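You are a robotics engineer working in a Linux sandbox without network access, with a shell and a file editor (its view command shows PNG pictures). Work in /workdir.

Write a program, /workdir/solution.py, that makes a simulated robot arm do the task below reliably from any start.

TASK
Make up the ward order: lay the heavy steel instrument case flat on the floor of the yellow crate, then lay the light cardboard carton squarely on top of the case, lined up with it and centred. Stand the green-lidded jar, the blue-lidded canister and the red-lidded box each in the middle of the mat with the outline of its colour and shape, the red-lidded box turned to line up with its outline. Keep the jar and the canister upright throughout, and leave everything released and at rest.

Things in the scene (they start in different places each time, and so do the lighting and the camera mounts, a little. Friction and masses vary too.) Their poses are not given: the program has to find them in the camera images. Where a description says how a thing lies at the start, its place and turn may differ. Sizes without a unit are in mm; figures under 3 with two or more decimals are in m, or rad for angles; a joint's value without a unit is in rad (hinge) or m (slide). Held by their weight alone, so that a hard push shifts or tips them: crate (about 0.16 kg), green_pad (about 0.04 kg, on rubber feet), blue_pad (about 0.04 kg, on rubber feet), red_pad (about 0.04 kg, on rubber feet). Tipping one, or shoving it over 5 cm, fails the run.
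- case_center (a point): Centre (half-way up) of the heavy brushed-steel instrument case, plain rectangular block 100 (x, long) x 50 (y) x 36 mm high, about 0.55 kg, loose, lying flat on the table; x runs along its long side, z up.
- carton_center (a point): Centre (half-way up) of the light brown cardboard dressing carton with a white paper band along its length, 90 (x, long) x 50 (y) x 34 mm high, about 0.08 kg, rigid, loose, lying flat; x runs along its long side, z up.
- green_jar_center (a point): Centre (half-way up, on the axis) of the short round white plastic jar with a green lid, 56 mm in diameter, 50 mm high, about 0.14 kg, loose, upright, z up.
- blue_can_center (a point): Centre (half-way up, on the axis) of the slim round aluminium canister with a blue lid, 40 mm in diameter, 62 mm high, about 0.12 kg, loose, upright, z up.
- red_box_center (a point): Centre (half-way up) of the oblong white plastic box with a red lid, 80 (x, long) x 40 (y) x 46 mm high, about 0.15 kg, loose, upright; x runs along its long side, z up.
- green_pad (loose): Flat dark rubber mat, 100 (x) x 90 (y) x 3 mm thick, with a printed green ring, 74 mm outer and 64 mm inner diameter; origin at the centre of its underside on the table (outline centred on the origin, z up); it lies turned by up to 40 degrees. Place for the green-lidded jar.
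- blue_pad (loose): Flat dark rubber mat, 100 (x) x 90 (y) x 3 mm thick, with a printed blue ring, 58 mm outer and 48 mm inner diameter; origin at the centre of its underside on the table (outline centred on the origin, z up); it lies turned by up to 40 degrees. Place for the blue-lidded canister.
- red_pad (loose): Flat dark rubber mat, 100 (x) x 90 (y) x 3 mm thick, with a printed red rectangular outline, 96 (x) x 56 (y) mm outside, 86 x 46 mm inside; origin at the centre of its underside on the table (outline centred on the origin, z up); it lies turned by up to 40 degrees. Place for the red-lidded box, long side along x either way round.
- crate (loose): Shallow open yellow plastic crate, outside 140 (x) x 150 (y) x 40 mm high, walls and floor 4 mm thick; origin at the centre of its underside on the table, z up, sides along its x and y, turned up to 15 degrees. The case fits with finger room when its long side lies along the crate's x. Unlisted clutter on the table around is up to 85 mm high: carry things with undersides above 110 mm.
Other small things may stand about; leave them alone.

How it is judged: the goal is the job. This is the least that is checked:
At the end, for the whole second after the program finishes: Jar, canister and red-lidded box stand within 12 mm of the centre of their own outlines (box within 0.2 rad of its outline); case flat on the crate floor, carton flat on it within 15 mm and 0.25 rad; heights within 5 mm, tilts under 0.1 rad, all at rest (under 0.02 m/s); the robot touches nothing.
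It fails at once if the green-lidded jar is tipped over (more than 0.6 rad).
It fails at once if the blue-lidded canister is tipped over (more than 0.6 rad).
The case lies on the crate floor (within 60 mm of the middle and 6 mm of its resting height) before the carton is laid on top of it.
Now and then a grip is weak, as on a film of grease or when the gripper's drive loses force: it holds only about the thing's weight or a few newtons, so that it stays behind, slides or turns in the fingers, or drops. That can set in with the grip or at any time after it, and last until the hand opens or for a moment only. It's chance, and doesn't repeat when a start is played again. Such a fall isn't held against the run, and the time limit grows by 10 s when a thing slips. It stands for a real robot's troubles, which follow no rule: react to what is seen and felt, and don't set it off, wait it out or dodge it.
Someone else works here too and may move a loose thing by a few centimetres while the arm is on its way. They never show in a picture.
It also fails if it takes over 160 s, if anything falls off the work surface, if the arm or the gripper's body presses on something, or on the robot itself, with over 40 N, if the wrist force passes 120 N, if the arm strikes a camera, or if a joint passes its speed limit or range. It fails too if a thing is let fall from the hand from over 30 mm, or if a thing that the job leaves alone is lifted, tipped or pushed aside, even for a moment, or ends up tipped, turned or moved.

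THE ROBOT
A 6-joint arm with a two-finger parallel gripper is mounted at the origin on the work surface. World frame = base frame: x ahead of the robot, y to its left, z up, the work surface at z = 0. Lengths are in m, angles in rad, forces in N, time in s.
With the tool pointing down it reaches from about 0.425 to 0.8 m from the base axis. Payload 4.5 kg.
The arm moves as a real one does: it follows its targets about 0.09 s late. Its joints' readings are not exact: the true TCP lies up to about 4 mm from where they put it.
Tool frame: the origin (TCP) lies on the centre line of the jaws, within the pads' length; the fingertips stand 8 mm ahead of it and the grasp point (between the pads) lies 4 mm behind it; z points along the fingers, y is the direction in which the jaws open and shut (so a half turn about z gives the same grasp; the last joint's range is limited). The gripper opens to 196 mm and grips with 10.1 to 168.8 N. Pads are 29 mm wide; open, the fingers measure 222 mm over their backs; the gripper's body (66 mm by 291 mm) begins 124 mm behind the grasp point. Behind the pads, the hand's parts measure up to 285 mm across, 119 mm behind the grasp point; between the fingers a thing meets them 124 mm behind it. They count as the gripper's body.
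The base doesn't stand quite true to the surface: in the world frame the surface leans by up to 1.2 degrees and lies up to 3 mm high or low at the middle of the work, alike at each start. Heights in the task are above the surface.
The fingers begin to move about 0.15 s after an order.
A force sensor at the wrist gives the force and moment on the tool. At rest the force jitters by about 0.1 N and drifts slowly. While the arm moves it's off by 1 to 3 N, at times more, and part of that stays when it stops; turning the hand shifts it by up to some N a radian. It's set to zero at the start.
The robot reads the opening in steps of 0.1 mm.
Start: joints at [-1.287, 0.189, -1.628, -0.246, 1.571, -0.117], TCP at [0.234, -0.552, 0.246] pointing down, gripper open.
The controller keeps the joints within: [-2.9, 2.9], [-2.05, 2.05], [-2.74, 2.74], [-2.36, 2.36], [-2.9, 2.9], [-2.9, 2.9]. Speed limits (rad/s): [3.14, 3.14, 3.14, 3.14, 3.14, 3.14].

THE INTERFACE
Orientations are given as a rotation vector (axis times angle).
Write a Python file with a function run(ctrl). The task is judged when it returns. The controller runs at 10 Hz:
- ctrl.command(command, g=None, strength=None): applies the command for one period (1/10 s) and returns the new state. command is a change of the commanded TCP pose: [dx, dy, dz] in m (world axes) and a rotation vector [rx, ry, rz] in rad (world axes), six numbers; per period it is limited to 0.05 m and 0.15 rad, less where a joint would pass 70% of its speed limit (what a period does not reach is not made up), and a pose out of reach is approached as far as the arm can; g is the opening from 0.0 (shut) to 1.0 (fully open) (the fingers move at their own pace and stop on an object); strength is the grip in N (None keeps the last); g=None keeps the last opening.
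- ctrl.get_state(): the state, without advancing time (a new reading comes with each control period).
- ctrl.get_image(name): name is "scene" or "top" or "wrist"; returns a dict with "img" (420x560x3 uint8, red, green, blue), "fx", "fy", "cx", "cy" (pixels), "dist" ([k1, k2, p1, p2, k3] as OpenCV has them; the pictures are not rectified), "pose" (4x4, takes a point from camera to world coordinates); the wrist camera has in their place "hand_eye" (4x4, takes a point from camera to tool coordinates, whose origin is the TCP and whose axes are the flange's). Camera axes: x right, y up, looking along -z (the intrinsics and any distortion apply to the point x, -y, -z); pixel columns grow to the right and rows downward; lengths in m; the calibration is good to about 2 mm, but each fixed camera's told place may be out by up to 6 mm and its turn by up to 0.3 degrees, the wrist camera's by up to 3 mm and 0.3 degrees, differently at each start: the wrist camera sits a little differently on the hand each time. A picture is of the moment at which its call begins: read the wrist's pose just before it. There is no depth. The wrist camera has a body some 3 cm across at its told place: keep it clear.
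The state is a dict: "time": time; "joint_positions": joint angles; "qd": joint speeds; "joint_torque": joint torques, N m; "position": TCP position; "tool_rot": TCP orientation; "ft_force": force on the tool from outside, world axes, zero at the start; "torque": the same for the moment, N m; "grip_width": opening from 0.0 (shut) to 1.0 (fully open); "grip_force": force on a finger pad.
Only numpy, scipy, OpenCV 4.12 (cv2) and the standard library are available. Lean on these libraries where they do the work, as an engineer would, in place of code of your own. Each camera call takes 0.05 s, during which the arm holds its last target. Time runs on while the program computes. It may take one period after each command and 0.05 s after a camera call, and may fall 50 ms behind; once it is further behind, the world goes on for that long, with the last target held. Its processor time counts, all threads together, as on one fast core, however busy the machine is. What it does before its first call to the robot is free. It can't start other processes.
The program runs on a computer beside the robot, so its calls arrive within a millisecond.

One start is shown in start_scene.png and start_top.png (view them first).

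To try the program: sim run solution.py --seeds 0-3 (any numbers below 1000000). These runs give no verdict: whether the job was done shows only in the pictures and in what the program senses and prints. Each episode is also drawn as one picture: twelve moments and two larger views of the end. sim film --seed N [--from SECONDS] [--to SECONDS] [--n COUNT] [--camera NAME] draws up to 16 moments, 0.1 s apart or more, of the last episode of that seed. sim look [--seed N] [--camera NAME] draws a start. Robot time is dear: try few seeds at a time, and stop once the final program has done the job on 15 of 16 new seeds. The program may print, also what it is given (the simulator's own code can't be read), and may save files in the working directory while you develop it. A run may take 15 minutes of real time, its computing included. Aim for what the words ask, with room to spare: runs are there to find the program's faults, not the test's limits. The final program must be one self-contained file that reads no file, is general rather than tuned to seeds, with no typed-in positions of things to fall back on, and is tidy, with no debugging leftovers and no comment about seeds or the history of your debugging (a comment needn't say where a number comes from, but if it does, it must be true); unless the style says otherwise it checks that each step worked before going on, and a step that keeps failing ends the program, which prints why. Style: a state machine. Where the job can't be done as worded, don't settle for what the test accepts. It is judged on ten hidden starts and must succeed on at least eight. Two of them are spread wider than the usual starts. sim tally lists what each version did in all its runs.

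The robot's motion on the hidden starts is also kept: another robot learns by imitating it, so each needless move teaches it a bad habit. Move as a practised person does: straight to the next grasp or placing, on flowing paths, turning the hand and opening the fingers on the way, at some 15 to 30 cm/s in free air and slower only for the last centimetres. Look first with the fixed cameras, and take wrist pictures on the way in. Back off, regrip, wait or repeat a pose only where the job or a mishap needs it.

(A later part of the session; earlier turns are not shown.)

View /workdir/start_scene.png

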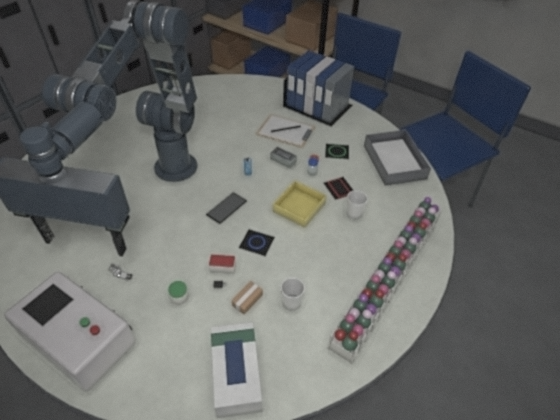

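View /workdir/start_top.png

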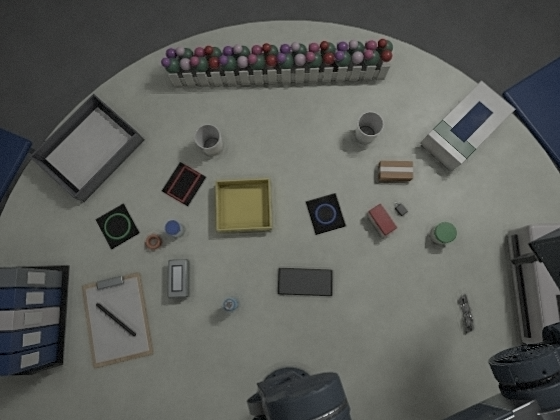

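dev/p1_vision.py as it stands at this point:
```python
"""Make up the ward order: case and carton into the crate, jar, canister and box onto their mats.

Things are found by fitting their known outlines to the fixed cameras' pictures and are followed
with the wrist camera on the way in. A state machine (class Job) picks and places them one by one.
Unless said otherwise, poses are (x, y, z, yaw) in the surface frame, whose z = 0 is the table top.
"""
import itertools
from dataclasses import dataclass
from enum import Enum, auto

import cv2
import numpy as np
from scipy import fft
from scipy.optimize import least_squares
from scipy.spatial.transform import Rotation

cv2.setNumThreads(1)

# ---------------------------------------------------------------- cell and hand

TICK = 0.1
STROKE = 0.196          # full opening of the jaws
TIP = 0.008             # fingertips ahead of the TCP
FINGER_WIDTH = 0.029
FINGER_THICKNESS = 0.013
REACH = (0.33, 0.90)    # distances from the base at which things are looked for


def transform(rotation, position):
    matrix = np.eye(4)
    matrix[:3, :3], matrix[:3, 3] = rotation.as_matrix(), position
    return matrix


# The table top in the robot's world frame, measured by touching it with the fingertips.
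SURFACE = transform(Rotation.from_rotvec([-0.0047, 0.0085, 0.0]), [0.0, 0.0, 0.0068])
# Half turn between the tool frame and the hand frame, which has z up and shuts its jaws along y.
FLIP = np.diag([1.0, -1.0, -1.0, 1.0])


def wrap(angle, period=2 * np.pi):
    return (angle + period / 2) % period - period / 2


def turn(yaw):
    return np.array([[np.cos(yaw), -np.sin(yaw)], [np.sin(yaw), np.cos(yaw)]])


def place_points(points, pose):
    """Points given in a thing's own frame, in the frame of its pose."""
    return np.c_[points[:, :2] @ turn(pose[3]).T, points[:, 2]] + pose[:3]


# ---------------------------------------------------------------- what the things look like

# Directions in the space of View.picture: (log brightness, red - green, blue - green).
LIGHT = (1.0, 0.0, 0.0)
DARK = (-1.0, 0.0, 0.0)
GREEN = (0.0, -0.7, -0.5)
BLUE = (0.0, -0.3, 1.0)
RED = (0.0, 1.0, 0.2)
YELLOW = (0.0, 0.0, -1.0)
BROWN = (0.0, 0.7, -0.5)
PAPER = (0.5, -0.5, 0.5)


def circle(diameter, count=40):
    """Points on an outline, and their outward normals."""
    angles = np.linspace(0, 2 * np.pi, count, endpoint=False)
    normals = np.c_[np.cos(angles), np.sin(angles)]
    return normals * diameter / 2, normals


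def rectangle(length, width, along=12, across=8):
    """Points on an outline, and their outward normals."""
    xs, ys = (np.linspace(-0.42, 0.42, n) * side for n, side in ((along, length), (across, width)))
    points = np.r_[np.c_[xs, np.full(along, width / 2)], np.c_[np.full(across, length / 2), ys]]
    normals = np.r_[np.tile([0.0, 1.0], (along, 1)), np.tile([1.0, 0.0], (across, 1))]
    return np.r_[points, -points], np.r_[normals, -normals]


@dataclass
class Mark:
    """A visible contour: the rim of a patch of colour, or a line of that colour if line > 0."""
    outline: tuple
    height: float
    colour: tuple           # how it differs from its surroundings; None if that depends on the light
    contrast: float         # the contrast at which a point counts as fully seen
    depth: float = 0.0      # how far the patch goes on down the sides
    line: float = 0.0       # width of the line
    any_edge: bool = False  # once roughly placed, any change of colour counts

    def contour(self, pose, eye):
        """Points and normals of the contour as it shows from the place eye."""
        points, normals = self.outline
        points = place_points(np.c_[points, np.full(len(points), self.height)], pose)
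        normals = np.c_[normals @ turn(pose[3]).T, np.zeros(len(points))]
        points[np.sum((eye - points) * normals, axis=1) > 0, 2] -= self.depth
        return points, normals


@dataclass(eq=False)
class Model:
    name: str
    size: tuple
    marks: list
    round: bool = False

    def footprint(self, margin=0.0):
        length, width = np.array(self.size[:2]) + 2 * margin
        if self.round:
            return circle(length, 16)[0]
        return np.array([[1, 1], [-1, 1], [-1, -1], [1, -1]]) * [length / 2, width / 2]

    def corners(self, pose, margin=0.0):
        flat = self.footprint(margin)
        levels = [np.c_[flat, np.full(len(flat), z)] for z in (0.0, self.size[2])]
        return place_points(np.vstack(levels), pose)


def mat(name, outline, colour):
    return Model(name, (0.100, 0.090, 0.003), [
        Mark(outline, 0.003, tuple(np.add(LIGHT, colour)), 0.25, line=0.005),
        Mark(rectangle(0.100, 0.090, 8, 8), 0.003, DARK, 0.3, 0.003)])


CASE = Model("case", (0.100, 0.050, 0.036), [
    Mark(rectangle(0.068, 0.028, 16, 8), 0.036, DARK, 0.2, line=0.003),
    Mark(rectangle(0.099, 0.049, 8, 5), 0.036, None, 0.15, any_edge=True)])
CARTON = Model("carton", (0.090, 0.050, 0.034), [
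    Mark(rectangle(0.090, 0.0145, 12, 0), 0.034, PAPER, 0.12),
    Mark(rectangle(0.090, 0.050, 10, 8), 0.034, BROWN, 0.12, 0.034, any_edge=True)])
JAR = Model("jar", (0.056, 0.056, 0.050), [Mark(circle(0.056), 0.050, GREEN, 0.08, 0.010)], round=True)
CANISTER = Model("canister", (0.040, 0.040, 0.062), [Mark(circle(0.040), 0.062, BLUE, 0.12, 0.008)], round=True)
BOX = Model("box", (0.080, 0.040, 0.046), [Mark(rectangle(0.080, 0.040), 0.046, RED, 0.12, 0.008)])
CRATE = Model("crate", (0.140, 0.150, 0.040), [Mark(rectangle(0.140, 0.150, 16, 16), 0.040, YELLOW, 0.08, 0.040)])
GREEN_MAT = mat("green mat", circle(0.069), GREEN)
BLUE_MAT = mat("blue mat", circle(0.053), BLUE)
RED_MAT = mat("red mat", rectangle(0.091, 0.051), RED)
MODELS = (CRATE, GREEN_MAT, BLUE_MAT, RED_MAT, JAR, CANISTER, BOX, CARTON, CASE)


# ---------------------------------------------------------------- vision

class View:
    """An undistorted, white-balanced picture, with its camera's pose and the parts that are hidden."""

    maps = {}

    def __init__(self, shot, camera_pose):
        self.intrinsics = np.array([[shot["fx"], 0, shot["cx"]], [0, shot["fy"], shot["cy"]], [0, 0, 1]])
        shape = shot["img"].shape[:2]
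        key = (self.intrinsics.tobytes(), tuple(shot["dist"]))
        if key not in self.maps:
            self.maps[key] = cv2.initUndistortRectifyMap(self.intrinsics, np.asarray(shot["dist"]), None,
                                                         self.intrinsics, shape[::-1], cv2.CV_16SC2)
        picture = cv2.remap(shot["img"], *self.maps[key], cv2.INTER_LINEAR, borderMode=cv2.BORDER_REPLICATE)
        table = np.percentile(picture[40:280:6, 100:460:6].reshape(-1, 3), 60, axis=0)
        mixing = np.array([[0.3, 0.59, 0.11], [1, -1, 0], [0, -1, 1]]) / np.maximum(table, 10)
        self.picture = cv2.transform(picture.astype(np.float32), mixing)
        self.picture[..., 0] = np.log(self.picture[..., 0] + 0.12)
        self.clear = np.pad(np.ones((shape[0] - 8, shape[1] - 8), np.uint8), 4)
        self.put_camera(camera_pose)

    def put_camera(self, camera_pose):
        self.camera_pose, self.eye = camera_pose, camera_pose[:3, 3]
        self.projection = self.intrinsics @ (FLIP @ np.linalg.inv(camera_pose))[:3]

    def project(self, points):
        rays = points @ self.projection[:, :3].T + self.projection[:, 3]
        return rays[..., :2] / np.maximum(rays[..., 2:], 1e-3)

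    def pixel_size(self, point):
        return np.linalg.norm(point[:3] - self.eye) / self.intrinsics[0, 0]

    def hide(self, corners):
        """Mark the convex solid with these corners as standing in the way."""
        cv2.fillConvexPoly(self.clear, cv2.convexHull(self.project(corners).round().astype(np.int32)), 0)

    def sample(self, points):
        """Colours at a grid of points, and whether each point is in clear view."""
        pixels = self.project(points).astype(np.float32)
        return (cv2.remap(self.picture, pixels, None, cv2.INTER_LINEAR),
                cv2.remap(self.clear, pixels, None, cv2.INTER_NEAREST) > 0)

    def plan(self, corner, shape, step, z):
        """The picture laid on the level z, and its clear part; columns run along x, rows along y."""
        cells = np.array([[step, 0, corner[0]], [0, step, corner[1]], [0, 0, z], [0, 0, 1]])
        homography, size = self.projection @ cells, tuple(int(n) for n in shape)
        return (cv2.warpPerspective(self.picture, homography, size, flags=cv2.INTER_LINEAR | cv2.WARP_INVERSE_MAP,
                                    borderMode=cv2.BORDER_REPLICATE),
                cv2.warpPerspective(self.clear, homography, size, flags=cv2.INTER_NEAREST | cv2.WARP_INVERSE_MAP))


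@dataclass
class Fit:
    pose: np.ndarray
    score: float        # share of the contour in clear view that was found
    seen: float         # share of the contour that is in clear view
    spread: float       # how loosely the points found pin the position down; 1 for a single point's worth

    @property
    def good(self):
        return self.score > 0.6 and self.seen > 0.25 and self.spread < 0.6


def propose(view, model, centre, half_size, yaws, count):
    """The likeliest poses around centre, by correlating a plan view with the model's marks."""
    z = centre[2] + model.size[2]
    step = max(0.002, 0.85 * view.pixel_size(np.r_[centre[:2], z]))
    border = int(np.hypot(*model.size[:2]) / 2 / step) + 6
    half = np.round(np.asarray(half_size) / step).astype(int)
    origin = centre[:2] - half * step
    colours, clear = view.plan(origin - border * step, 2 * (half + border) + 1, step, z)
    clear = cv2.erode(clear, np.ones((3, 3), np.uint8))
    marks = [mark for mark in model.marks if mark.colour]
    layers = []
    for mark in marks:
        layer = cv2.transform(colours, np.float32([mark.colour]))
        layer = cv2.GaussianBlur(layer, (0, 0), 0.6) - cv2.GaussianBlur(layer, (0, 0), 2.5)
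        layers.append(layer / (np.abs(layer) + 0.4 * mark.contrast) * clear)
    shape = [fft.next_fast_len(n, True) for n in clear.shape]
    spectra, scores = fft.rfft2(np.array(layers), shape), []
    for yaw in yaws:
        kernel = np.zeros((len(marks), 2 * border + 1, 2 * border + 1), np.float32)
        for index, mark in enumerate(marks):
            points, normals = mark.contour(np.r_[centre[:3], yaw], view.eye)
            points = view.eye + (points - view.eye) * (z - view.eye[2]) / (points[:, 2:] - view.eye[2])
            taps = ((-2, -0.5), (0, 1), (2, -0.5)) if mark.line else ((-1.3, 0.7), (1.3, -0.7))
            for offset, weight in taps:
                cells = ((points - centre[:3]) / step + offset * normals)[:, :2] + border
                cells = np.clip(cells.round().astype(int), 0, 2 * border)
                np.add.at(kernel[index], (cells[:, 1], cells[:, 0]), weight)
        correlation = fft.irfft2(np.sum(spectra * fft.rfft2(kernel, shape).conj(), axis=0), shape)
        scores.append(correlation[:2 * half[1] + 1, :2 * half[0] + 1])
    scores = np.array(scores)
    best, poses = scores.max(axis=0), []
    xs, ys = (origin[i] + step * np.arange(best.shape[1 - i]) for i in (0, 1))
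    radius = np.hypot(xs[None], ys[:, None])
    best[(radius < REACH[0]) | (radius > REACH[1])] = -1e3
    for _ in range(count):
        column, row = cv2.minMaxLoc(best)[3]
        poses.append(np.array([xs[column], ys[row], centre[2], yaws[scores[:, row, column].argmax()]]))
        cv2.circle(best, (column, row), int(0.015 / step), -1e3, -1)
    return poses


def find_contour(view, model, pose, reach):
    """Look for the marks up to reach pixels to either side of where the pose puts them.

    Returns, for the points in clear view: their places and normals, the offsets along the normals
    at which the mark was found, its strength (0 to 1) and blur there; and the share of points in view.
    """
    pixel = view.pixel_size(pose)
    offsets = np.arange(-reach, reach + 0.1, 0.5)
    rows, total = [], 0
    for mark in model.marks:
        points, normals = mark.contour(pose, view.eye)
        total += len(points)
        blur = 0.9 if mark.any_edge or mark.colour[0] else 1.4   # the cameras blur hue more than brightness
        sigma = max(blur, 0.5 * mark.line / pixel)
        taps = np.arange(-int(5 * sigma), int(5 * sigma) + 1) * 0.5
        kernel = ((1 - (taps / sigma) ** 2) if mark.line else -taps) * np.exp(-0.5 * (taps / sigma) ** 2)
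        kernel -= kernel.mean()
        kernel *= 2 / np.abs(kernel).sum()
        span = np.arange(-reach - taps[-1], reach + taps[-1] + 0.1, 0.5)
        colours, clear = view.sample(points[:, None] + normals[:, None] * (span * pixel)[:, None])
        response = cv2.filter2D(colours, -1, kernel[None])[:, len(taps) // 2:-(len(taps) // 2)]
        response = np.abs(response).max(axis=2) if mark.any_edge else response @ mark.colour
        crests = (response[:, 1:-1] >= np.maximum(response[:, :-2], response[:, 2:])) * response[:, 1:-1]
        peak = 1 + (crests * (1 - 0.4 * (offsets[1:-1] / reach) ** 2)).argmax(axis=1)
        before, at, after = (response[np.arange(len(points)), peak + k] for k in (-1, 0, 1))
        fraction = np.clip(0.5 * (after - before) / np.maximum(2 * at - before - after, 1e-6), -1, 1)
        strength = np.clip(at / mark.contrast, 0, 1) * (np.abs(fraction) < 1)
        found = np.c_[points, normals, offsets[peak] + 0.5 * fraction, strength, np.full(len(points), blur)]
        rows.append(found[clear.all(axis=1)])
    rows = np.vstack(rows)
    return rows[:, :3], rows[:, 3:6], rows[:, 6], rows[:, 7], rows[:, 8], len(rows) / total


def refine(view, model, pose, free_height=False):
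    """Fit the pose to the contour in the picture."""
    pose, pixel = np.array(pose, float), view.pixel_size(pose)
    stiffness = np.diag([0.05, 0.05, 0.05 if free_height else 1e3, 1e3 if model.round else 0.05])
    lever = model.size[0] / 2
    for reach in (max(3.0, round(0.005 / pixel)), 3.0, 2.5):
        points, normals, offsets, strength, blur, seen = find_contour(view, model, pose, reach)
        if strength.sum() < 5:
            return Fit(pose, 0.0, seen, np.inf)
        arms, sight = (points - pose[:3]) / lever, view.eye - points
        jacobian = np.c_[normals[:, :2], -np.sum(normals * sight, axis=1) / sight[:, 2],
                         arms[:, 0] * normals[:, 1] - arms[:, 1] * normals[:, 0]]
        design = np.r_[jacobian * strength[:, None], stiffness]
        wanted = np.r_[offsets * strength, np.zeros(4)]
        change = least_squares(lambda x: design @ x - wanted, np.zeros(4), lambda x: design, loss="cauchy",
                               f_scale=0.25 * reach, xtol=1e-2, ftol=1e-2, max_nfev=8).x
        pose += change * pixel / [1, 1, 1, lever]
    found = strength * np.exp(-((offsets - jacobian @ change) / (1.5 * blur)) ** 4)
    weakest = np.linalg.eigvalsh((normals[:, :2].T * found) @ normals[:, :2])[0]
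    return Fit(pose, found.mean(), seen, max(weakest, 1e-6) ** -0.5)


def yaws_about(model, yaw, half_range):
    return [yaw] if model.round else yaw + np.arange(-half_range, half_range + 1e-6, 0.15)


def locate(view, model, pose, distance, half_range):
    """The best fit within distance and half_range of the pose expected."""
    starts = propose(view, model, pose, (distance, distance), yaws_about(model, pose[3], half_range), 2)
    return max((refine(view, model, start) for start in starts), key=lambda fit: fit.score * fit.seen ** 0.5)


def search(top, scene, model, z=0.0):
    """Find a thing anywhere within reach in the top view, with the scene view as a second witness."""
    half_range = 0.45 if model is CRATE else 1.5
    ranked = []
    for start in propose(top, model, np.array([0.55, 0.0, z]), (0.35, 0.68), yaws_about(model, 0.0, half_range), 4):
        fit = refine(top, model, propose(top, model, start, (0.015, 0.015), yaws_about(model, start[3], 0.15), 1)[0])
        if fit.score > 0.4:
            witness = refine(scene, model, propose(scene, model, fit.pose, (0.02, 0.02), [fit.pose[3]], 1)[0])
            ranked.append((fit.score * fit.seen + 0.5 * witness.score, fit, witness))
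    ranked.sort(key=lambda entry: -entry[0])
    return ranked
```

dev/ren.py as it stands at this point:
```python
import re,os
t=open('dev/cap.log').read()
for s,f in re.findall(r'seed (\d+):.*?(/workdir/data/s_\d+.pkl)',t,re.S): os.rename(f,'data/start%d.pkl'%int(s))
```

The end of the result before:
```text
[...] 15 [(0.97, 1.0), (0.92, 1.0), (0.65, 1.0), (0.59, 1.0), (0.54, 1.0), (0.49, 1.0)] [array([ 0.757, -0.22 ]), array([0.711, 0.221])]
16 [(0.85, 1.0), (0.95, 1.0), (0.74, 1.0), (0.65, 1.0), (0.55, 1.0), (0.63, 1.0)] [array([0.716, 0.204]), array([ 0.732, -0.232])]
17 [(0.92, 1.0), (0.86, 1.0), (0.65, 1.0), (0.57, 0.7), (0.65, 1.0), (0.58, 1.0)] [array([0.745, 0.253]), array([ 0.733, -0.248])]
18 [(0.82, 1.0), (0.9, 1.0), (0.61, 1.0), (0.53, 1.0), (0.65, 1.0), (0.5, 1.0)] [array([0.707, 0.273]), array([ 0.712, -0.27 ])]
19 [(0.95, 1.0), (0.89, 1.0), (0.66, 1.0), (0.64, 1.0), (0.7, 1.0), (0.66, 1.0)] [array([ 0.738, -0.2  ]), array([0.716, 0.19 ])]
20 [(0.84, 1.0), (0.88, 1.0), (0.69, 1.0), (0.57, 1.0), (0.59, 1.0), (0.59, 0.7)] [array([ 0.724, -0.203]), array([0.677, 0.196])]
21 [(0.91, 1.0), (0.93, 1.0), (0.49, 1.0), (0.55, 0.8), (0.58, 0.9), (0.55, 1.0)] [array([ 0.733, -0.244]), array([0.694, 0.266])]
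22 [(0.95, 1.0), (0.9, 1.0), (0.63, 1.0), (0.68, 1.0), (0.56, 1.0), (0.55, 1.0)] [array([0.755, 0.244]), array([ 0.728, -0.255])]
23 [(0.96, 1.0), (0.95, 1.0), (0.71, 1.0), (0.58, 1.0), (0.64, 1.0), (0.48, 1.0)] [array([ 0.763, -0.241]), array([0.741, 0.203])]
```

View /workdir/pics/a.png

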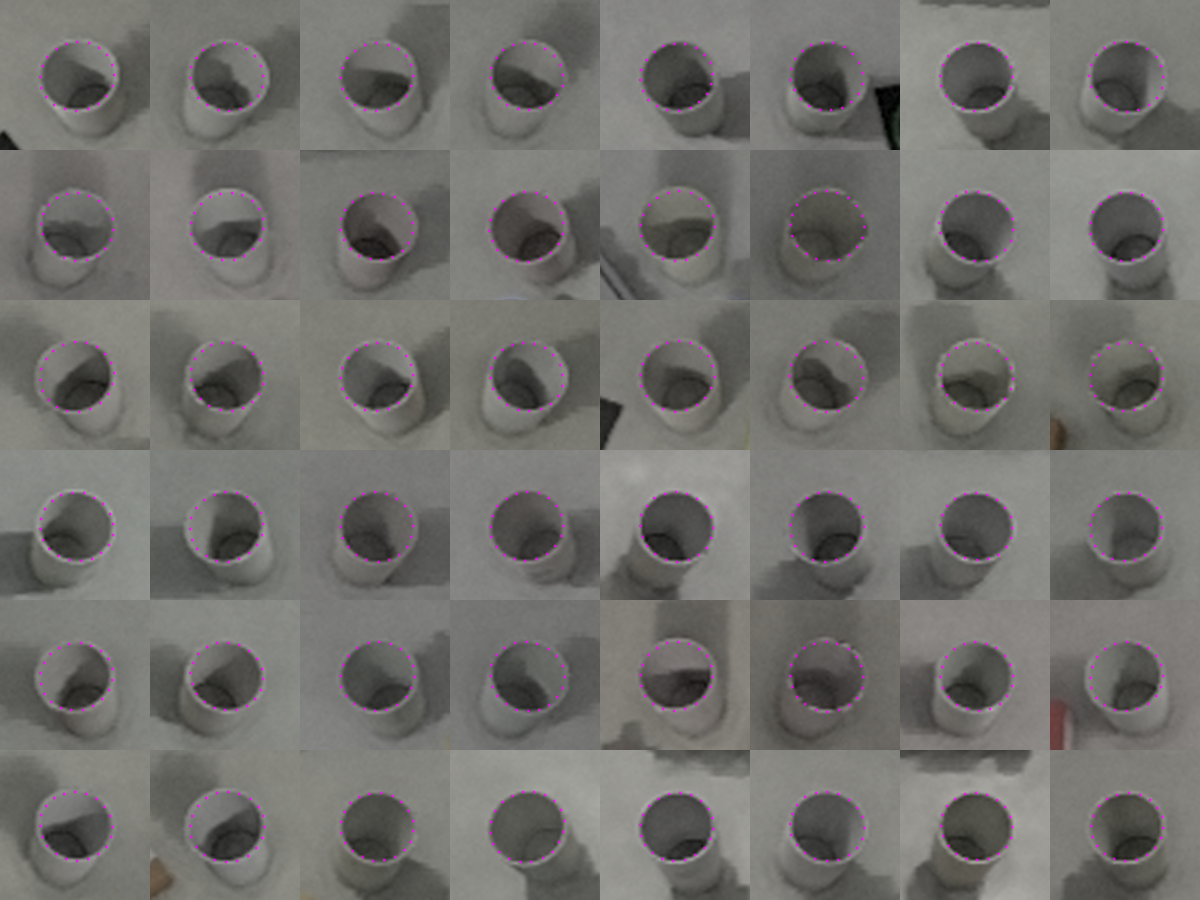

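```bash
cd /workdir; python3 - <<'E'
s=open('dev/p1_vision.py').read()
def rep(a,b):
    global s
    assert a in s,a
    s=s.replace(a,b)
s=s[:s.index('def search(')]
rep('import itertools\n','import itertools\nfrom collections import Counter, deque\n')
rep('''CANISTER, BOX, CARTON, CASE)
''','''CANISTER, BOX, CARTON, CASE)
DESTINATION = {CASE: CRATE, CARTON: CASE, JAR: GREEN_MAT, CANISTER: BLUE_MAT, BOX: RED_MAT}
# Pale cups hardly differ from the table in colour, so this kind of clutter is known by its rim.
CUP = Model("cup", (0.072, 0.072, 0.085), [Mark(circle(0.066), 0.085, LIGHT, 0.08, line=0.003),
                                           Mark(circle(0.061), 0.085, DARK, 0.1)], round=True)
''')
s+='''def search(top, scene, model):
    """Find a thing anywhere within reach in the top view, with the scene view as a second witness."""
    best, best_merit = None, 0.0
    for start in propose(top, model, *WORK_AREA, yaws_about(model, 0.0, 0.45 if model is CRATE else 1.5), 5):
        fit = refine(top, model, propose(top, model, start, (0.015, 0.015), yaws_about(model, start[3], 0.15), 1)[0])
        if fit.score < 0.7 or not fit.good:
            continue
        witness = refine(scene, model, propose(scene, model, fit.pose, (0.02, 0.02), [fit.pose[3]], 1)[0])
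        merit = fit.score * fit.seen + 0.5 * witness.score
        if merit > best_merit:
            best, best_merit = fit.pose, merit
        if merit > 1.3:
            break
    return best


class FreeSpace:
    """A plan of the clutter, for telling how much room the fingers have."""

    CORNER, SHAPE, STEP = np.array([0.15, -0.72]), (380, 720), 0.002

    def __init__(self, top, poses):
        for model, pose in poses.items():
            top.hide(model.corners(pose, 0.006))
        colours, clear = top.plan(self.CORNER, self.SHAPE, self.STEP, 0.015)
        colours = cv2.GaussianBlur(colours, (0, 0), 1.2)
        table = cv2.resize(ndimage.median_filter(colours[::16, ::16, 0], 9), self.SHAPE)
        odd = (np.hypot(colours[..., 1], colours[..., 2]) > 0.09) | (colours[..., 0] < table - 0.7)
        self.clutter = cv2.morphologyEx(odd * clear, cv2.MORPH_OPEN, np.ones((4, 4), np.uint8))
        for start in propose(top, CUP, *WORK_AREA, [0.0], 4):
            fit = refine(top, CUP, start)
            if fit.score > 0.68:
                self.draw(self.clutter, CUP, fit.pose)

    def draw(self, plan, model, pose):
        cells = (model.corners(pose)[:, :2] - self.CORNER) / self.STEP
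        cv2.fillConvexPoly(plan, cv2.convexHull(cells.round().astype(np.int32)), 1)

    def gauge(self, obstacles):
        """A function giving the room at points (..., 2): their distance from clutter and these things."""
        plan = self.clutter.copy()
        for model, pose in obstacles.items():
            self.draw(plan, model, pose)
        outside, inside = (cv2.distanceTransform(part, cv2.DIST_L2, 5) for part in (1 - plan, plan))
        distance = (outside - inside) * self.STEP

        def room(points):
            cells = np.moveaxis((points - self.CORNER) / self.STEP, -1, 0)[::-1]
            return ndimage.map_coordinates(distance, cells, order=1, mode="nearest")
        return room


# ---------------------------------------------------------------- the arm

SAFE_HEIGHT = 0.122     # of the fingertips, or of the underside of the load, between places
TRAVEL_SPEED = 0.28
LIFT_SPEED = 0.23
TURN_SPEED = 1.3
NEAR_SPEED = 0.10       # over the last NEAR of a descent
NEAR = 0.02
TOUCH_SPEED = 0.010
SIDESTEP = 0.015        # the largest correction made without first rising clear of the clutter
INNER_RADIUS = 0.425
WRIST_RANGE = 2.0       # how far the hand is turned from pointing its camera away from the base


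def bearing(point):
    return np.arctan2(point[1], point[0])


def heading(start, goal):
    """Direction of the shortest way from start to goal that keeps out of the zone round the base."""
    chord = goal - start
    radius = min(INNER_RADIUS, np.linalg.norm(start), np.linalg.norm(goal))
    nearest = start + chord * np.clip(-start @ chord / max(chord @ chord, 1e-12), 0, 1)
    angle = bearing(chord)
    if np.linalg.norm(nearest) < radius - 1e-3:
        side = np.sign(bearing(goal) - bearing(start))
        angle = bearing(start) + side * (np.pi - np.arcsin(radius / np.linalg.norm(start)))
    return np.array([np.cos(angle), np.sin(angle)])


class Arm:
    """Moves the hand smoothly after a lead point, which is steered anew in every period.

    The commanded pose is a weighted mean of the lead's last places. That rounds the corners of the
    path and ramps the speed, also when the goal changes on the way.
    """

    WEIGHTS = np.array([1, 2, 3, 2, 1]) / 9

    def __init__(self, ctrl):
        self.ctrl, self.state = ctrl, ctrl.get_state()
        self.commanded = self.tool()
        self.opening, self.strength = STROKE, None
        self.forces = deque([0.0], maxlen=9)
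        self.ticks_since_picture = 0
        self.halt(self.pose)

    def tool(self):
        return transform(Rotation.from_rotvec(self.state["tool_rot"]), self.state["position"])

    @property
    def frame(self):
        """The hand frame in the surface frame."""
        return TO_SURFACE @ self.tool() @ FLIP

    @property
    def pose(self):
        frame = self.frame
        ahead = bearing(frame[:2, 3])
        return np.r_[frame[:3, 3], ahead + wrap(bearing(frame[:2, 0]) - ahead)]

    @property
    def width(self):
        return self.state["grip_width"] * STROKE

    @property
    def push(self):
        """The upward force on the hand that has newly arisen."""
        return self.forces[-1] - np.median(self.forces)

    def halt(self, pose=None):
        """Stop at once, at the commanded pose unless another is given."""
        self.lead = np.array(self.WEIGHTS @ self.trail if pose is None else pose)
        self.trail = deque([self.lead.copy()] * len(self.WEIGHTS), maxlen=len(self.WEIGHTS))

    def step(self):
        self.trail.append(self.lead.copy())
        pose = self.WEIGHTS @ self.trail
        target = SURFACE @ transform(Rotation.from_euler("z", pose[3]), pose[:3]) @ FLIP
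        rotation = Rotation.from_matrix(target[:3, :3] @ self.commanded[:3, :3].T).as_rotvec()
        self.state = self.ctrl.command(np.r_[target[:3, 3] - self.commanded[:3, 3], rotation],
                                       float(np.clip(self.opening / STROKE, 0, 1)), self.strength)
        self.commanded = target
        self.forces.append(self.state["ft_force"][2])
        self.ticks_since_picture += 1

    def wait(self, seconds):
        for _ in range(round(seconds / TICK)):
            self.step()

    def climb(self, z, time=TICK, speed=LIFT_SPEED):
        """Take the lead up or down towards z for up to this time; returns the time left over."""
        change = np.clip(z - self.lead[2], -speed * time, speed * time)
        self.lead[2] += change
        return max(time - abs(change) / speed, 0.0)

    def over(self, goal):
        return np.linalg.norm(goal[:2] - self.lead[:2]) < SIDESTEP and abs(goal[3] - self.lead[3]) < 0.15

    def steer(self, goal, cruise, may_descend=True):
        """One period of the way to goal: up to the cruise height, across, and down."""
        time = TICK
        if not self.over(goal):
            time = self.climb(max(cruise, self.lead[2]))
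            distance = np.linalg.norm(goal[:2] - self.lead[:2])
            needed = max(distance / TRAVEL_SPEED, abs(goal[3] - self.lead[3]) / TURN_SPEED)
            share = min(time / needed, 1.0)
            self.lead[:2] += share * distance * heading(self.lead[:2], goal[:2])
            self.lead[2] -= min(share * (self.lead[2] - cruise), 0.5 * LIFT_SPEED * time)
            self.lead[3] += share * (goal[3] - self.lead[3])
            time -= share * needed
        if self.over(goal):
            self.lead[[0, 1, 3]] = goal[[0, 1, 3]]
            if not may_descend:
                self.climb(cruise, time)
            else:
                time = self.climb(min(goal[2] + NEAR, max(self.lead[2], goal[2])), time)
                self.climb(goal[2], time, NEAR_SPEED)
        self.step()

    def fixed_view(self, name):
        shot = self.ctrl.get_image(name)
        view = View(shot, TO_SURFACE @ shot["pose"])
        view.hide(moved(self.frame, block((-0.04, 0.04), (-0.15, 0.15), (0.115, 0.22))))
        return view

    def wrist_view(self):
        """A wrist picture, with the hand's own parts marked as standing in the way."""
        self.state = self.ctrl.get_state()
        frame, half = self.frame, self.width / 2
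        shot = self.ctrl.get_image("wrist")
        self.ticks_since_picture = 0
        view = View(shot, FLIP @ shot["hand_eye"])
        view.hide(block((-0.04, 0.033), (-0.15, 0.15), (0.133, 0.15)))
        for side in (-1, 1):
            view.hide(block((-0.017, 0.017), (side * (half - 0.002), side * (half + 0.016)), (-0.009, 0.13)))
            view.hide(block((-0.03, 0.034), (side * (half + 0.005), side * (half + 0.08)), (0.12, 0.13)))
        view.put_camera(frame @ view.camera_pose)
        return view


# ---------------------------------------------------------------- grasps

GRIP_FORCE = {CASE: 45.0, CARTON: 20.0, JAR: 20.0, CANISTER: 20.0, BOX: 20.0}
GRIP_HEIGHT = {CASE: 0.018, CARTON: 0.018, JAR: 0.024, CANISTER: 0.032, BOX: 0.022}   # TCP above the underside
RELEASE_GAP = 0.006


@dataclass
class Grasp:
    yaw: float      # of the hand
    shift: float    # from the thing's centre, along the pads
    span: float     # of the thing, between the pads
    gap: float      # between each open finger and the thing
    cost: float = 0.0

    def hand_pose(self, model, pose):
        yaw = self.yaw if model.round else self.yaw + wrap(pose[3] - self.yaw, np.pi / 2)
        return np.r_[pose[:2] + turn(yaw)[:, 0] * self.shift, pose[2] + GRIP_HEIGHT[model], yaw]


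def crowding(room, hand, opening):
    """A cost that grows as the open fingers come close to something."""
    across = opening / 2 + np.array([0.0, 0.5, 1.0]) * FINGER_THICKNESS
    points = np.array(list(itertools.product(np.linspace(-0.5, 0.5, 4) * FINGER_WIDTH, np.r_[across, -across])))
    return (max(0.014 - room(points @ turn(hand[3]).T + hand[:2]).min(), 0.0) / 0.005) ** 2


def turning(yaw, from_yaw, point):
    """A cost for turning the hand to yaw at this point, with the wrist's range in mind."""
    twist = abs(yaw - bearing(point))
    return 0.5 * abs(yaw - from_yaw) + max(twist - 1.2, 0.0) + (np.inf if twist > WRIST_RANGE else 0.0)


def choose_grasp(model, pose, room, from_yaw):
    length, width = model.size[:2]
    if model.round:
        ways = [(from_yaw + step, 0.0, width, 0.0) for step in np.radians(np.arange(-180, 180, 10))]
    else:
        along = from_yaw + wrap(pose[3] - from_yaw, np.pi)
        ways = [(along + k * np.pi, shift, width, 60 * abs(shift))
                for k in (-1, 0, 1) for shift in np.linspace(-0.24, 0.24, 7) * length]
        if model is not CASE:   # held by its ends, the case would leave the fingers no room in the crate
            ways += [(along + k * np.pi / 2, 0.0, length, 2.0) for k in (-3, -1, 1, 3)]
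    grasps = []
    for yaw, shift, span, awkwardness in ways:
        cost = awkwardness + turning(yaw, from_yaw, pose)
        for gap, tightness in ((0.012, 0.0), (0.009, 0.4), (0.0065, 1.5)) if np.isfinite(cost) else ():
            grasp = Grasp(yaw, shift, span, gap)
            grasp.cost = cost + tightness + crowding(room, grasp.hand_pose(model, pose), span + 2 * gap)
            grasps.append(grasp)
    return min(grasps, key=lambda grasp: grasp.cost)


# ---------------------------------------------------------------- the job

MAX_ATTEMPTS = 5
PLACED_WITHIN = 0.007, 0.1      # distance and angle from where a thing belongs


class State(Enum):
    SURVEY = auto()
    CHOOSE = auto()
    APPROACH = auto()
    GRIP = auto()
    CARRY = auto()
    SET_DOWN = auto()
    RELEASE = auto()
    FIND = auto()
    INSPECT = auto()
    DONE = auto()


class GiveUp(Exception):
    """A step keeps failing."""


class Job:
    """One method for each state, which does its step, checks it and returns the next state."""

    def __init__(self, ctrl):
        self.arm = Arm(ctrl)
        self.poses = {}                 # where each thing was last seen
        self.waiting = set(DESTINATION)
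        self.attempts = Counter()
        self.free_space = None
        self.thing = None               # the one being dealt with
        self.grasp = None
        self.held = None                # its pose in the hand frame
        self.depth_scale = None
        self.goal = None

    def run(self):
        state = State.SURVEY
        while state is not State.DONE:
            state = getattr(self, state.name.lower())()

    def say(self, text):
        print(f"{self.arm.state['time']:5.1f} s  {text}")

    def count_attempt(self, key, complaint):
        self.attempts[key] += 1
        if self.attempts[key] > MAX_ATTEMPTS:
            raise GiveUp(complaint)

    # ---- what is where

    def home(self, thing):
        """Where a thing belongs."""
        support = DESTINATION[thing]
        return self.poses[support] + [0, 0, 0.004 if support is CRATE else support.size[2], 0]

    def is_placed(self, thing):
        error = self.poses[thing] - self.home(thing)
        if thing is CASE:
            return np.linalg.norm(error[:2]) < 0.025 and abs(wrap(error[3], np.pi)) < 0.3
        return (np.linalg.norm(error[:2]) < PLACED_WITHIN[0]
                and (thing.round or abs(wrap(error[3], np.pi)) < PLACED_WITHIN[1]))

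    def room_for(self, thing):
        others = [model for model in (CRATE, *DESTINATION) if model is not thing]
        return self.free_space.gauge({model: self.poses[model] for model in others})

    def observe(self, view, model, distance=0.06, half_range=0.45):
        """Update a thing's pose from a view; returns how far it was from the one held, or None if unseen."""
        before = self.poses[model]
        fit = locate(view, model, before, distance, half_range)
        shift = np.linalg.norm(fit.pose[:2] - before[:2])
        if not fit.good or (shift > 0.012 and (fit.score < 0.75 or fit.seen < 0.35)):
            return None
        self.poses[model] = fit.pose
        return shift

    def load_pose(self):
        """The pose of the held thing."""
        hand = self.arm.pose
        return np.r_[place_points(self.held[None, :3], hand)[0], hand[3] + self.held[3]]

    def hand_pose_for(self, pose, yaw):
        """The hand pose, turned to about yaw, that puts the held thing at this pose."""
        if not self.thing.round:
            yaw += wrap(pose[3] - self.held[3] - yaw, np.pi)
        return np.r_[pose[:3] - place_points(self.held[None, :3], np.array([0, 0, 0, yaw]))[0], yaw]

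    def measure_load(self, view):
        """Update the held thing's pose in the hand from a wrist view; returns whether it was seen."""
        camera = view.camera_pose
        view.put_camera(np.linalg.inv(self.arm.frame) @ camera)
        eye = view.eye - [0, 0, self.thing.size[2]]
        start = np.r_[eye + (self.held[:3] - eye) / (self.depth_scale or 1.0), self.held[3]]
        fit = refine(view, self.thing, start, free_height=True)
        if fit.score < 0.8:
            starts = [propose(view, self.thing, start - [0, 0, sag, 0], (0.02, 0.02),
                              yaws_about(self.thing, start[3], 0.15), 1)[0] for sag in (0.0, 0.012, 0.024)]
            fit = max([fit] + [refine(view, self.thing, pose, True) for pose in starts], key=lambda f: f.score)
        if fit.good:
            # The first picture is taken at a known height, which calibrates the depth of the later ones.
            self.depth_scale = self.depth_scale or (self.held[2] - eye[2]) / (fit.pose[2] - eye[2])
            self.held = np.r_[eye + (fit.pose[:3] - eye) * self.depth_scale, fit.pose[3]]
        view.hide(self.thing.corners(self.held, 0.003))
        view.put_camera(camera)
        return fit.good

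    def hand_is_empty(self):
        return self.arm.width < self.grasp.span - 0.012

    # ---- states

    def survey(self):
        """Find everything with the fixed cameras."""
        top, scene = self.arm.fixed_view("top"), self.arm.fixed_view("scene")
        for model in MODELS:
            pose = self.poses[model] if model in self.poses else search(top, scene, model)
            if pose is None:
                self.count_attempt(State.SURVEY, f"the {model.name} is nowhere to be seen")
                return State.SURVEY
            self.poses[model] = pose
        self.free_space = FreeSpace(top, self.poses)
        return State.CHOOSE

    def choose(self):
        """Take next the thing that starts the shortest round and leaves the fingers room."""
        if not self.waiting:
            return State.INSPECT
        hand = self.arm.lead
        waiting = [thing for thing in DESTINATION if thing in self.waiting]
        grasps = {thing: choose_grasp(thing, self.poses[thing], self.room_for(thing), hand[3])
                  for thing in waiting if thing is not CARTON or CASE not in waiting}

        def cost(order):
            if CASE in order and CARTON in order and order.index(CARTON) < order.index(CASE):
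                return np.inf
            ends = [hand] + [self.poses[CRATE if thing is CARTON else DESTINATION[thing]] for thing in order]
            empty_way = sum(np.linalg.norm(self.poses[thing][:2] - end[:2]) for thing, end in zip(order, ends))
            return empty_way + 0.1 * grasps[order[0]].cost

        self.thing = min(itertools.permutations(waiting), key=cost)[0]
        self.grasp = grasps[self.thing]
        return State.APPROACH

    def approach(self):
        """Go to the thing and down around it, following it with the wrist camera."""
        arm, thing = self.arm, self.thing
        self.count_attempt(thing, f"the {thing.name} is still not in place after {MAX_ATTEMPTS} attempts")
        cruise, sighted, neighbours_seen, misses = SAFE_HEIGHT + TIP, False, False, 0
        while True:
            goal = self.grasp.hand_pose(thing, self.poses[thing])
            distance = np.linalg.norm(arm.pose[:2] - goal[:2])
            above = arm.pose[2] - TIP - self.poses[thing][2] - thing.size[2]
            if distance < 0.16 and above > 0.012 and arm.ticks_since_picture >= (3 if sighted else 2):
                view = arm.wrist_view()
                shifts = [self.observe(view, thing)]
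                sighted |= shifts[0] is not None
                misses += not sighted and distance < 0.02
                if sighted and not neighbours_seen:
                    neighbours_seen = True
                    shifts += [self.observe(view, other) for other in (CRATE, *self.waiting - {thing})
                               if np.linalg.norm(self.poses[other][:2] - goal[:2]) < 0.08 + other.size[0]]
                if any(shift and shift > SIDESTEP for shift in shifts):
                    self.say(f"things have moved near the {thing.name}")
                    self.grasp = choose_grasp(thing, self.poses[thing], self.room_for(thing), goal[3])
                    goal = self.grasp.hand_pose(thing, self.poses[thing])
                    if above < 0.06 and not arm.over(goal):
                        arm.halt()
                goal = self.grasp.hand_pose(thing, self.poses[thing])
            if misses > 2:
                return State.FIND
            opening = self.grasp.span + 2 * self.grasp.gap
            if arm.pose[2] > 0.09 or arm.over(goal):
                arm.opening = opening
            arm.steer(goal, cruise, sighted and abs(arm.width - opening) < 0.04)
            if arm.push > 12:
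                self.say(f"the fingers met something on the way to the {thing.name}")
                arm.halt(arm.pose + [0, 0, 0.003, 0])
                return State.FIND
            if np.allclose(arm.lead, goal) and arm.pose[2] < goal[2] + 0.006:
                return State.GRIP

    def grip(self):
        """Shut the fingers, and check that the thing is between them."""
        arm, thing = self.arm, self.thing
        arm.opening, arm.strength = 0.0, GRIP_FORCE[thing]
        for _ in range(10):
            width = arm.width
            arm.step()
            if abs(arm.width - width) < 0.001 and arm.state["grip_force"] > 0.5 * arm.strength:
                break
        hand, pose = arm.pose, self.poses[thing]
        self.held = np.r_[turn(-hand[3]) @ (pose[:2] - hand[:2]), pose[2] - hand[2], pose[3] - hand[3]]
        self.depth_scale = None
        if abs(arm.width - self.grasp.span) > 0.005:
            self.say(f"missed the {thing.name}")
            return State.FIND
        self.measure_load(arm.wrist_view())
        return State.CARRY

    def carry(self):
        """Take the thing to just above its place, watching both it and the place."""
        arm, thing, support = self.arm, self.thing, DESTINATION[self.thing]
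        yaw, sighted, misses = self.choose_release_yaw(), False, 0
        while True:
            self.goal = self.hand_pose_for(self.home(thing), yaw)
            distance, above = np.linalg.norm(arm.pose[:2] - self.goal[:2]), arm.pose[2] - self.goal[2]
            if arm.ticks_since_picture >= (3 if distance < 0.2 else 5) and (above > 0.02 or not arm.over(self.goal)):
                view = arm.wrist_view()
                self.measure_load(view)
                if distance < 0.25:
                    sighted |= self.observe(view, support) is not None
                    misses += not sighted and distance < 0.02
                self.goal = self.hand_pose_for(self.home(thing), yaw)
            arm.steer(self.goal + [0, 0, 0.003, 0], SAFE_HEIGHT - self.held[2], sighted or misses > 1)
            if self.hand_is_empty():
                self.say(f"the {thing.name} slipped out of the fingers")
                self.poses[thing][:2] = self.load_pose()[:2]
                arm.halt()
                return State.FIND
            if arm.over(self.goal) and arm.lead[2] < self.goal[2] + 0.0031:
                return State.SET_DOWN

    def choose_release_yaw(self):
        hand, home = self.arm.lead, self.home(self.thing)
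        room = self.room_for(self.thing) if self.thing.round else lambda points: np.ones(1)
        steps = np.radians(np.arange(-180, 181, 10 if self.thing.round else 180))
        goals = [self.hand_pose_for(home, hand[3] + step) for step in steps]
        return min(goals, key=lambda goal: turning(goal[3], hand[3], goal)
                   + crowding(room, goal, self.grasp.span + 2 * RELEASE_GAP))[3]

    def set_down(self):
        """Lower the thing until its support is felt."""
        arm = self.arm
        while arm.push < 4 and arm.pose[2] > self.goal[2] - 0.007:
            if arm.pose[2] < arm.lead[2] + 0.012:
                arm.lead[2] -= TOUCH_SPEED * TICK
            arm.step()
        arm.halt(np.r_[arm.lead[:2], arm.pose[2] + 0.0002, arm.lead[3]])
        return State.RELEASE

    def release(self):
        """Let go, and check on the way up that the thing stands where it should."""
        arm, thing = self.arm, self.thing
        self.poses[thing] = self.load_pose()
        self.poses[thing][2] = self.home(thing)[2]
        span = arm.width
        arm.opening = span + 2 * RELEASE_GAP
        for _ in range(10):
            arm.step()
            if arm.width > span + 0.002:
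                break
        while arm.climb(SAFE_HEIGHT + TIP) == 0:
            arm.step()
        arm.step()
        view = arm.wrist_view()
        if self.observe(view, thing, 0.03) is None:
            return State.FIND
        if thing is not CARTON:
            view.hide(thing.corners(self.poses[thing], 0.002))
            self.observe(view, DESTINATION[thing], 0.03)
        if self.is_placed(thing):
            self.waiting.discard(thing)
        self.say(f"the {thing.name} is {'in' if self.is_placed(thing) else 'not yet in its'} place")
        return State.CHOOSE

    def find(self):
        """Look for a thing that is not where it was expected."""
        arm, thing = self.arm, self.thing
        arm.opening = self.grasp.span + 2 * self.grasp.gap
        arm.wait(0.3)
        while arm.climb(SAFE_HEIGHT + TIP) == 0:
            arm.step()
        arm.wait(0.4)
        self.poses[thing][2] = 0.0
        if self.observe(arm.wrist_view(), thing, 0.12, 1.5) is None:
            raise GiveUp(f"the {thing.name} is lost")
        return State.CHOOSE

    def inspect(self):
        self.arm.wait(0.4)
        return State.DONE


def run(ctrl):
    job = Job(ctrl)
    try:
        job.run()
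        job.say("the order is made up")
    except GiveUp as reason:
        job.say(f"giving up: {reason}")
'''
rep('from scipy import fft','from scipy import fft, ndimage')
rep('''are looked for
''','''are looked for
WORK_AREA = np.array([0.55, 0.0, 0.0]), (0.35, 0.68)    # centre and half size
''')
rep('''# Half turn between''','''TO_SURFACE = np.linalg.inv(SURFACE)
# Half turn between''')
rep('''def place_points(''','''def block(xs, ys, zs):
    return np.array(list(itertools.product(xs, ys, zs)))


def moved(matrix, points):
    return points @ matrix[:3, :3].T + matrix[:3, 3]


def place_points(''')
rep('''    radius = np.hypot(xs[None], ys[:, None])
    best[(radius < REACH[0]) | (radius > REACH[1])] = -1e3
''','''    if np.hypot(*centre[:2]) > REACH[0]:    # not so for poses in the hand frame
        radius = np.hypot(xs[None], ys[:, None])
        best[(radius < REACH[0]) | (radius > REACH[1])] = -1e3
''')
open('solution.py','w').write(s)
E
cat > dev/mk.py <<'E'
# builds dev/dbg.py = solution + recording wrapper
s=open('/workdir/solution.py').read()
s+='''

import pickle as _p, time as _t
_run=run
class _Rec:
    def __init__(s,c): s.c=c; s.log=[]; s.pics=[]; s.ev=[]
    def get_state(s): return s.c.get_state()
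    def command(s,*a):
        st=s.c.command(*a); s.log.append((a,st,_cur[0])); return st
    def get_image(s,n):
        st=s.c.get_state(); im=s.c.get_image(n); s.pics.append((n,st,im,_cur[0])); return im
_cur=[None]; _rec=[None]; _job=[None]
def _wrap(name):
    f=getattr(Job,name)
    def g(self):
        _job[0]=self; _cur[0]=(name,self.thing and self.thing.name); return f(self)
    setattr(Job,name,g)
for _s in State:
    if hasattr(Job,_s.name.lower()): _wrap(_s.name.lower())
_loc=locate
def locate(view,model,pose,*a):
    f=_loc(view,model,pose,*a); _rec[0].ev.append((len(_rec[0].pics)-1,'loc',model.name,np.array(pose),f.pose.copy(),f.score,f.seen,f.spread,np.packbits(view.clear))); return f
_ml=Job.measure_load
def _ml2(self,v,*a):
    r=_ml(self,v,*a); _rec[0].ev.append((len(_rec[0].pics)-1,'held',self.thing.name,self.held.copy(),r,self.depth_scale)); return r
Job.measure_load=_ml2
def run(ctrl):
    r=_rec[0]=_Rec(ctrl)
    try: _run(r)
    finally:
        fn='/workdir/data/r_%d.pkl'%_t.time_ns(); print(fn)
        _p.dump((r.log,r.pics,r.ev),open(fn,'wb'))
'''
open('/workdir/dev/dbg.py','w').write(s)
E
cat > dev/go.sh <<'E'
cd /workdir; python3 dev/mk.py; sim run dev/dbg.py --seeds $1 > dev/last.log; cat dev/last.log | grep -v -e 'data/r_' -e ' is in place' | sed 's/(forces smoothed.*limit)//'; cat dev/last.log >> dev/all.log
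python3 - <<'P'
import re,os
for blk in re.split(r'(?m)^(?=seed \d+:)',open('dev/last.log').read()):
    a=re.match(r'seed (\d+):',blk); f=re.search(r'/workdir/data/r_\d+.pkl',blk)
    if a and f: os.rename(f.group(0),'data/run%s.pkl'%a.group(1))
P
E
cat > dev/show.py <<'E'
import sys,pickle; sys.path.insert(0,'/workdir')
from solution import *
np.set_printoptions(precision=1,suppress=True,linewidth=190,floatmode='fixed')
log,pics,ev=pickle.load(open(f'/workdir/data/run{sys.argv[1]}.pkl','rb'))
t0,t1=(float(sys.argv[2]),float(sys.argv[3])) if len(sys.argv)>2 else (0,999)
rows=[];K=np.array([1000,1000,1000,57.3])
if 't' in sys.argv[4:]:
  for a,s,c in log: rows.append((s['time'],f"{c[0]:9s} p{moved(TO_SURFACE,s['position'])*1000} v{np.linalg.norm(a[0][:3])*1000:5.1f} w{s['grip_width']*196:5.1f} gf{s['grip_force']:5.1f} F{s['ft_force']} T{s['torque']*100}"))
for e in ev:
    n,s,_,c=pics[e[0]]
    if e[1]=='loc': rows.append((s['time']+.001,f"   {c[0]} {n}#{e[0]} z{s['position'][2]*1000:.0f} {e[2]} {e[4]*K} d{(e[4]-e[3])*K} sc{e[5]:.2f} seen{e[6]:.2f} spr{e[7]:.2f}"))
    else: rows.append((s['time']+.001,f"   {c[0]} #{e[0]} HELD {e[2]} {e[3][:4]*K} {e[4]} {e[5] or 0:.3f}"))
for t,r in sorted(rows,key=lambda r:r[0]):
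    if t0<=t<=t1: print(f'{t:5.2f}',r)
E
python3 - <<'E'
import sys,pickle,time; sys.path.insert(0,'/workdir')
from solution import *
out=[]
for i in range(24):
    d=pickle.load(open(f'/workdir/data/start{i}.pkl','rb'))
    class C:
        get_state=lambda s:d['state']; get_image=lambda s,n:d[n]
    j=Job(C());t=time.process_time();j.survey();t1=time.process_time();j.choose();t2=time.process_time()
    print(i,round(t1-t,2),round(t2-t1,3),j.thing.name,[(m.name,round(g.shift*1000),g.span,g.gap,round(float(g.cost),1)) for m in DESTINATION for g in [choose_grasp(m,j.poses[m],j.room_for(m),bearing(j.poses[m]))] if g.gap<.012 or g.shift or g.cost>1.2])
    im=j.free_space.clutter*200
    for m,p in j.poses.items():
        t=np.zeros_like(im);j.free_space.draw(t,m,p);im[t>0]=90
    out.append(cv2.resize(im.T[::-1,::-1],None,fx=.6,fy=.6))
cv2.imwrite('/workdir/pics/a.png',np.vstack([np.hstack(out[i*4:i*4+4]) for i in range(6)]))
E
```

View /workdir/pics/a.png

```text
0 2.27 0.036 jar []
1 1.05 0.034 jar []
2 1.02 0.04 canister []
3 0.94 0.035 jar []
4 1.07 0.035 canister []
5 1.02 0.036 case []
6 1.04 0.036 box [('case', 0, 0.05, 0.009, 1.5)]
7 1.01 0.038 case []
8 1.14 0.036 case []
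9 1.11 0.034 jar [('box', 0, 0.04, 0.009, 1.1)]
10 1.3 0.038 jar []
11 1.29 0.04 jar [('case', 0, 0.05, 0.0065, 2.6)]
12 1.21 0.037 canister []
13 1.16 0.038 jar []
14 1.51 0.051 canister []
15 1.31 0.038 canister [('carton', 0, 0.05, 0.009, 1.0)]
16 1.06 0.045 case []
17 1.24 0.041 jar []
18 1.21 0.04 canister []
19 1.25 0.034 canister []
20 1.19 0.037 box []
21 1.3 0.038 case [('case', 0, 0.05, 0.009, 0.7)]
22 1.28 0.035 jar []
23 1.15 0.046 canister [('case', 24, 0.05, 0.012, 1.6)]
```

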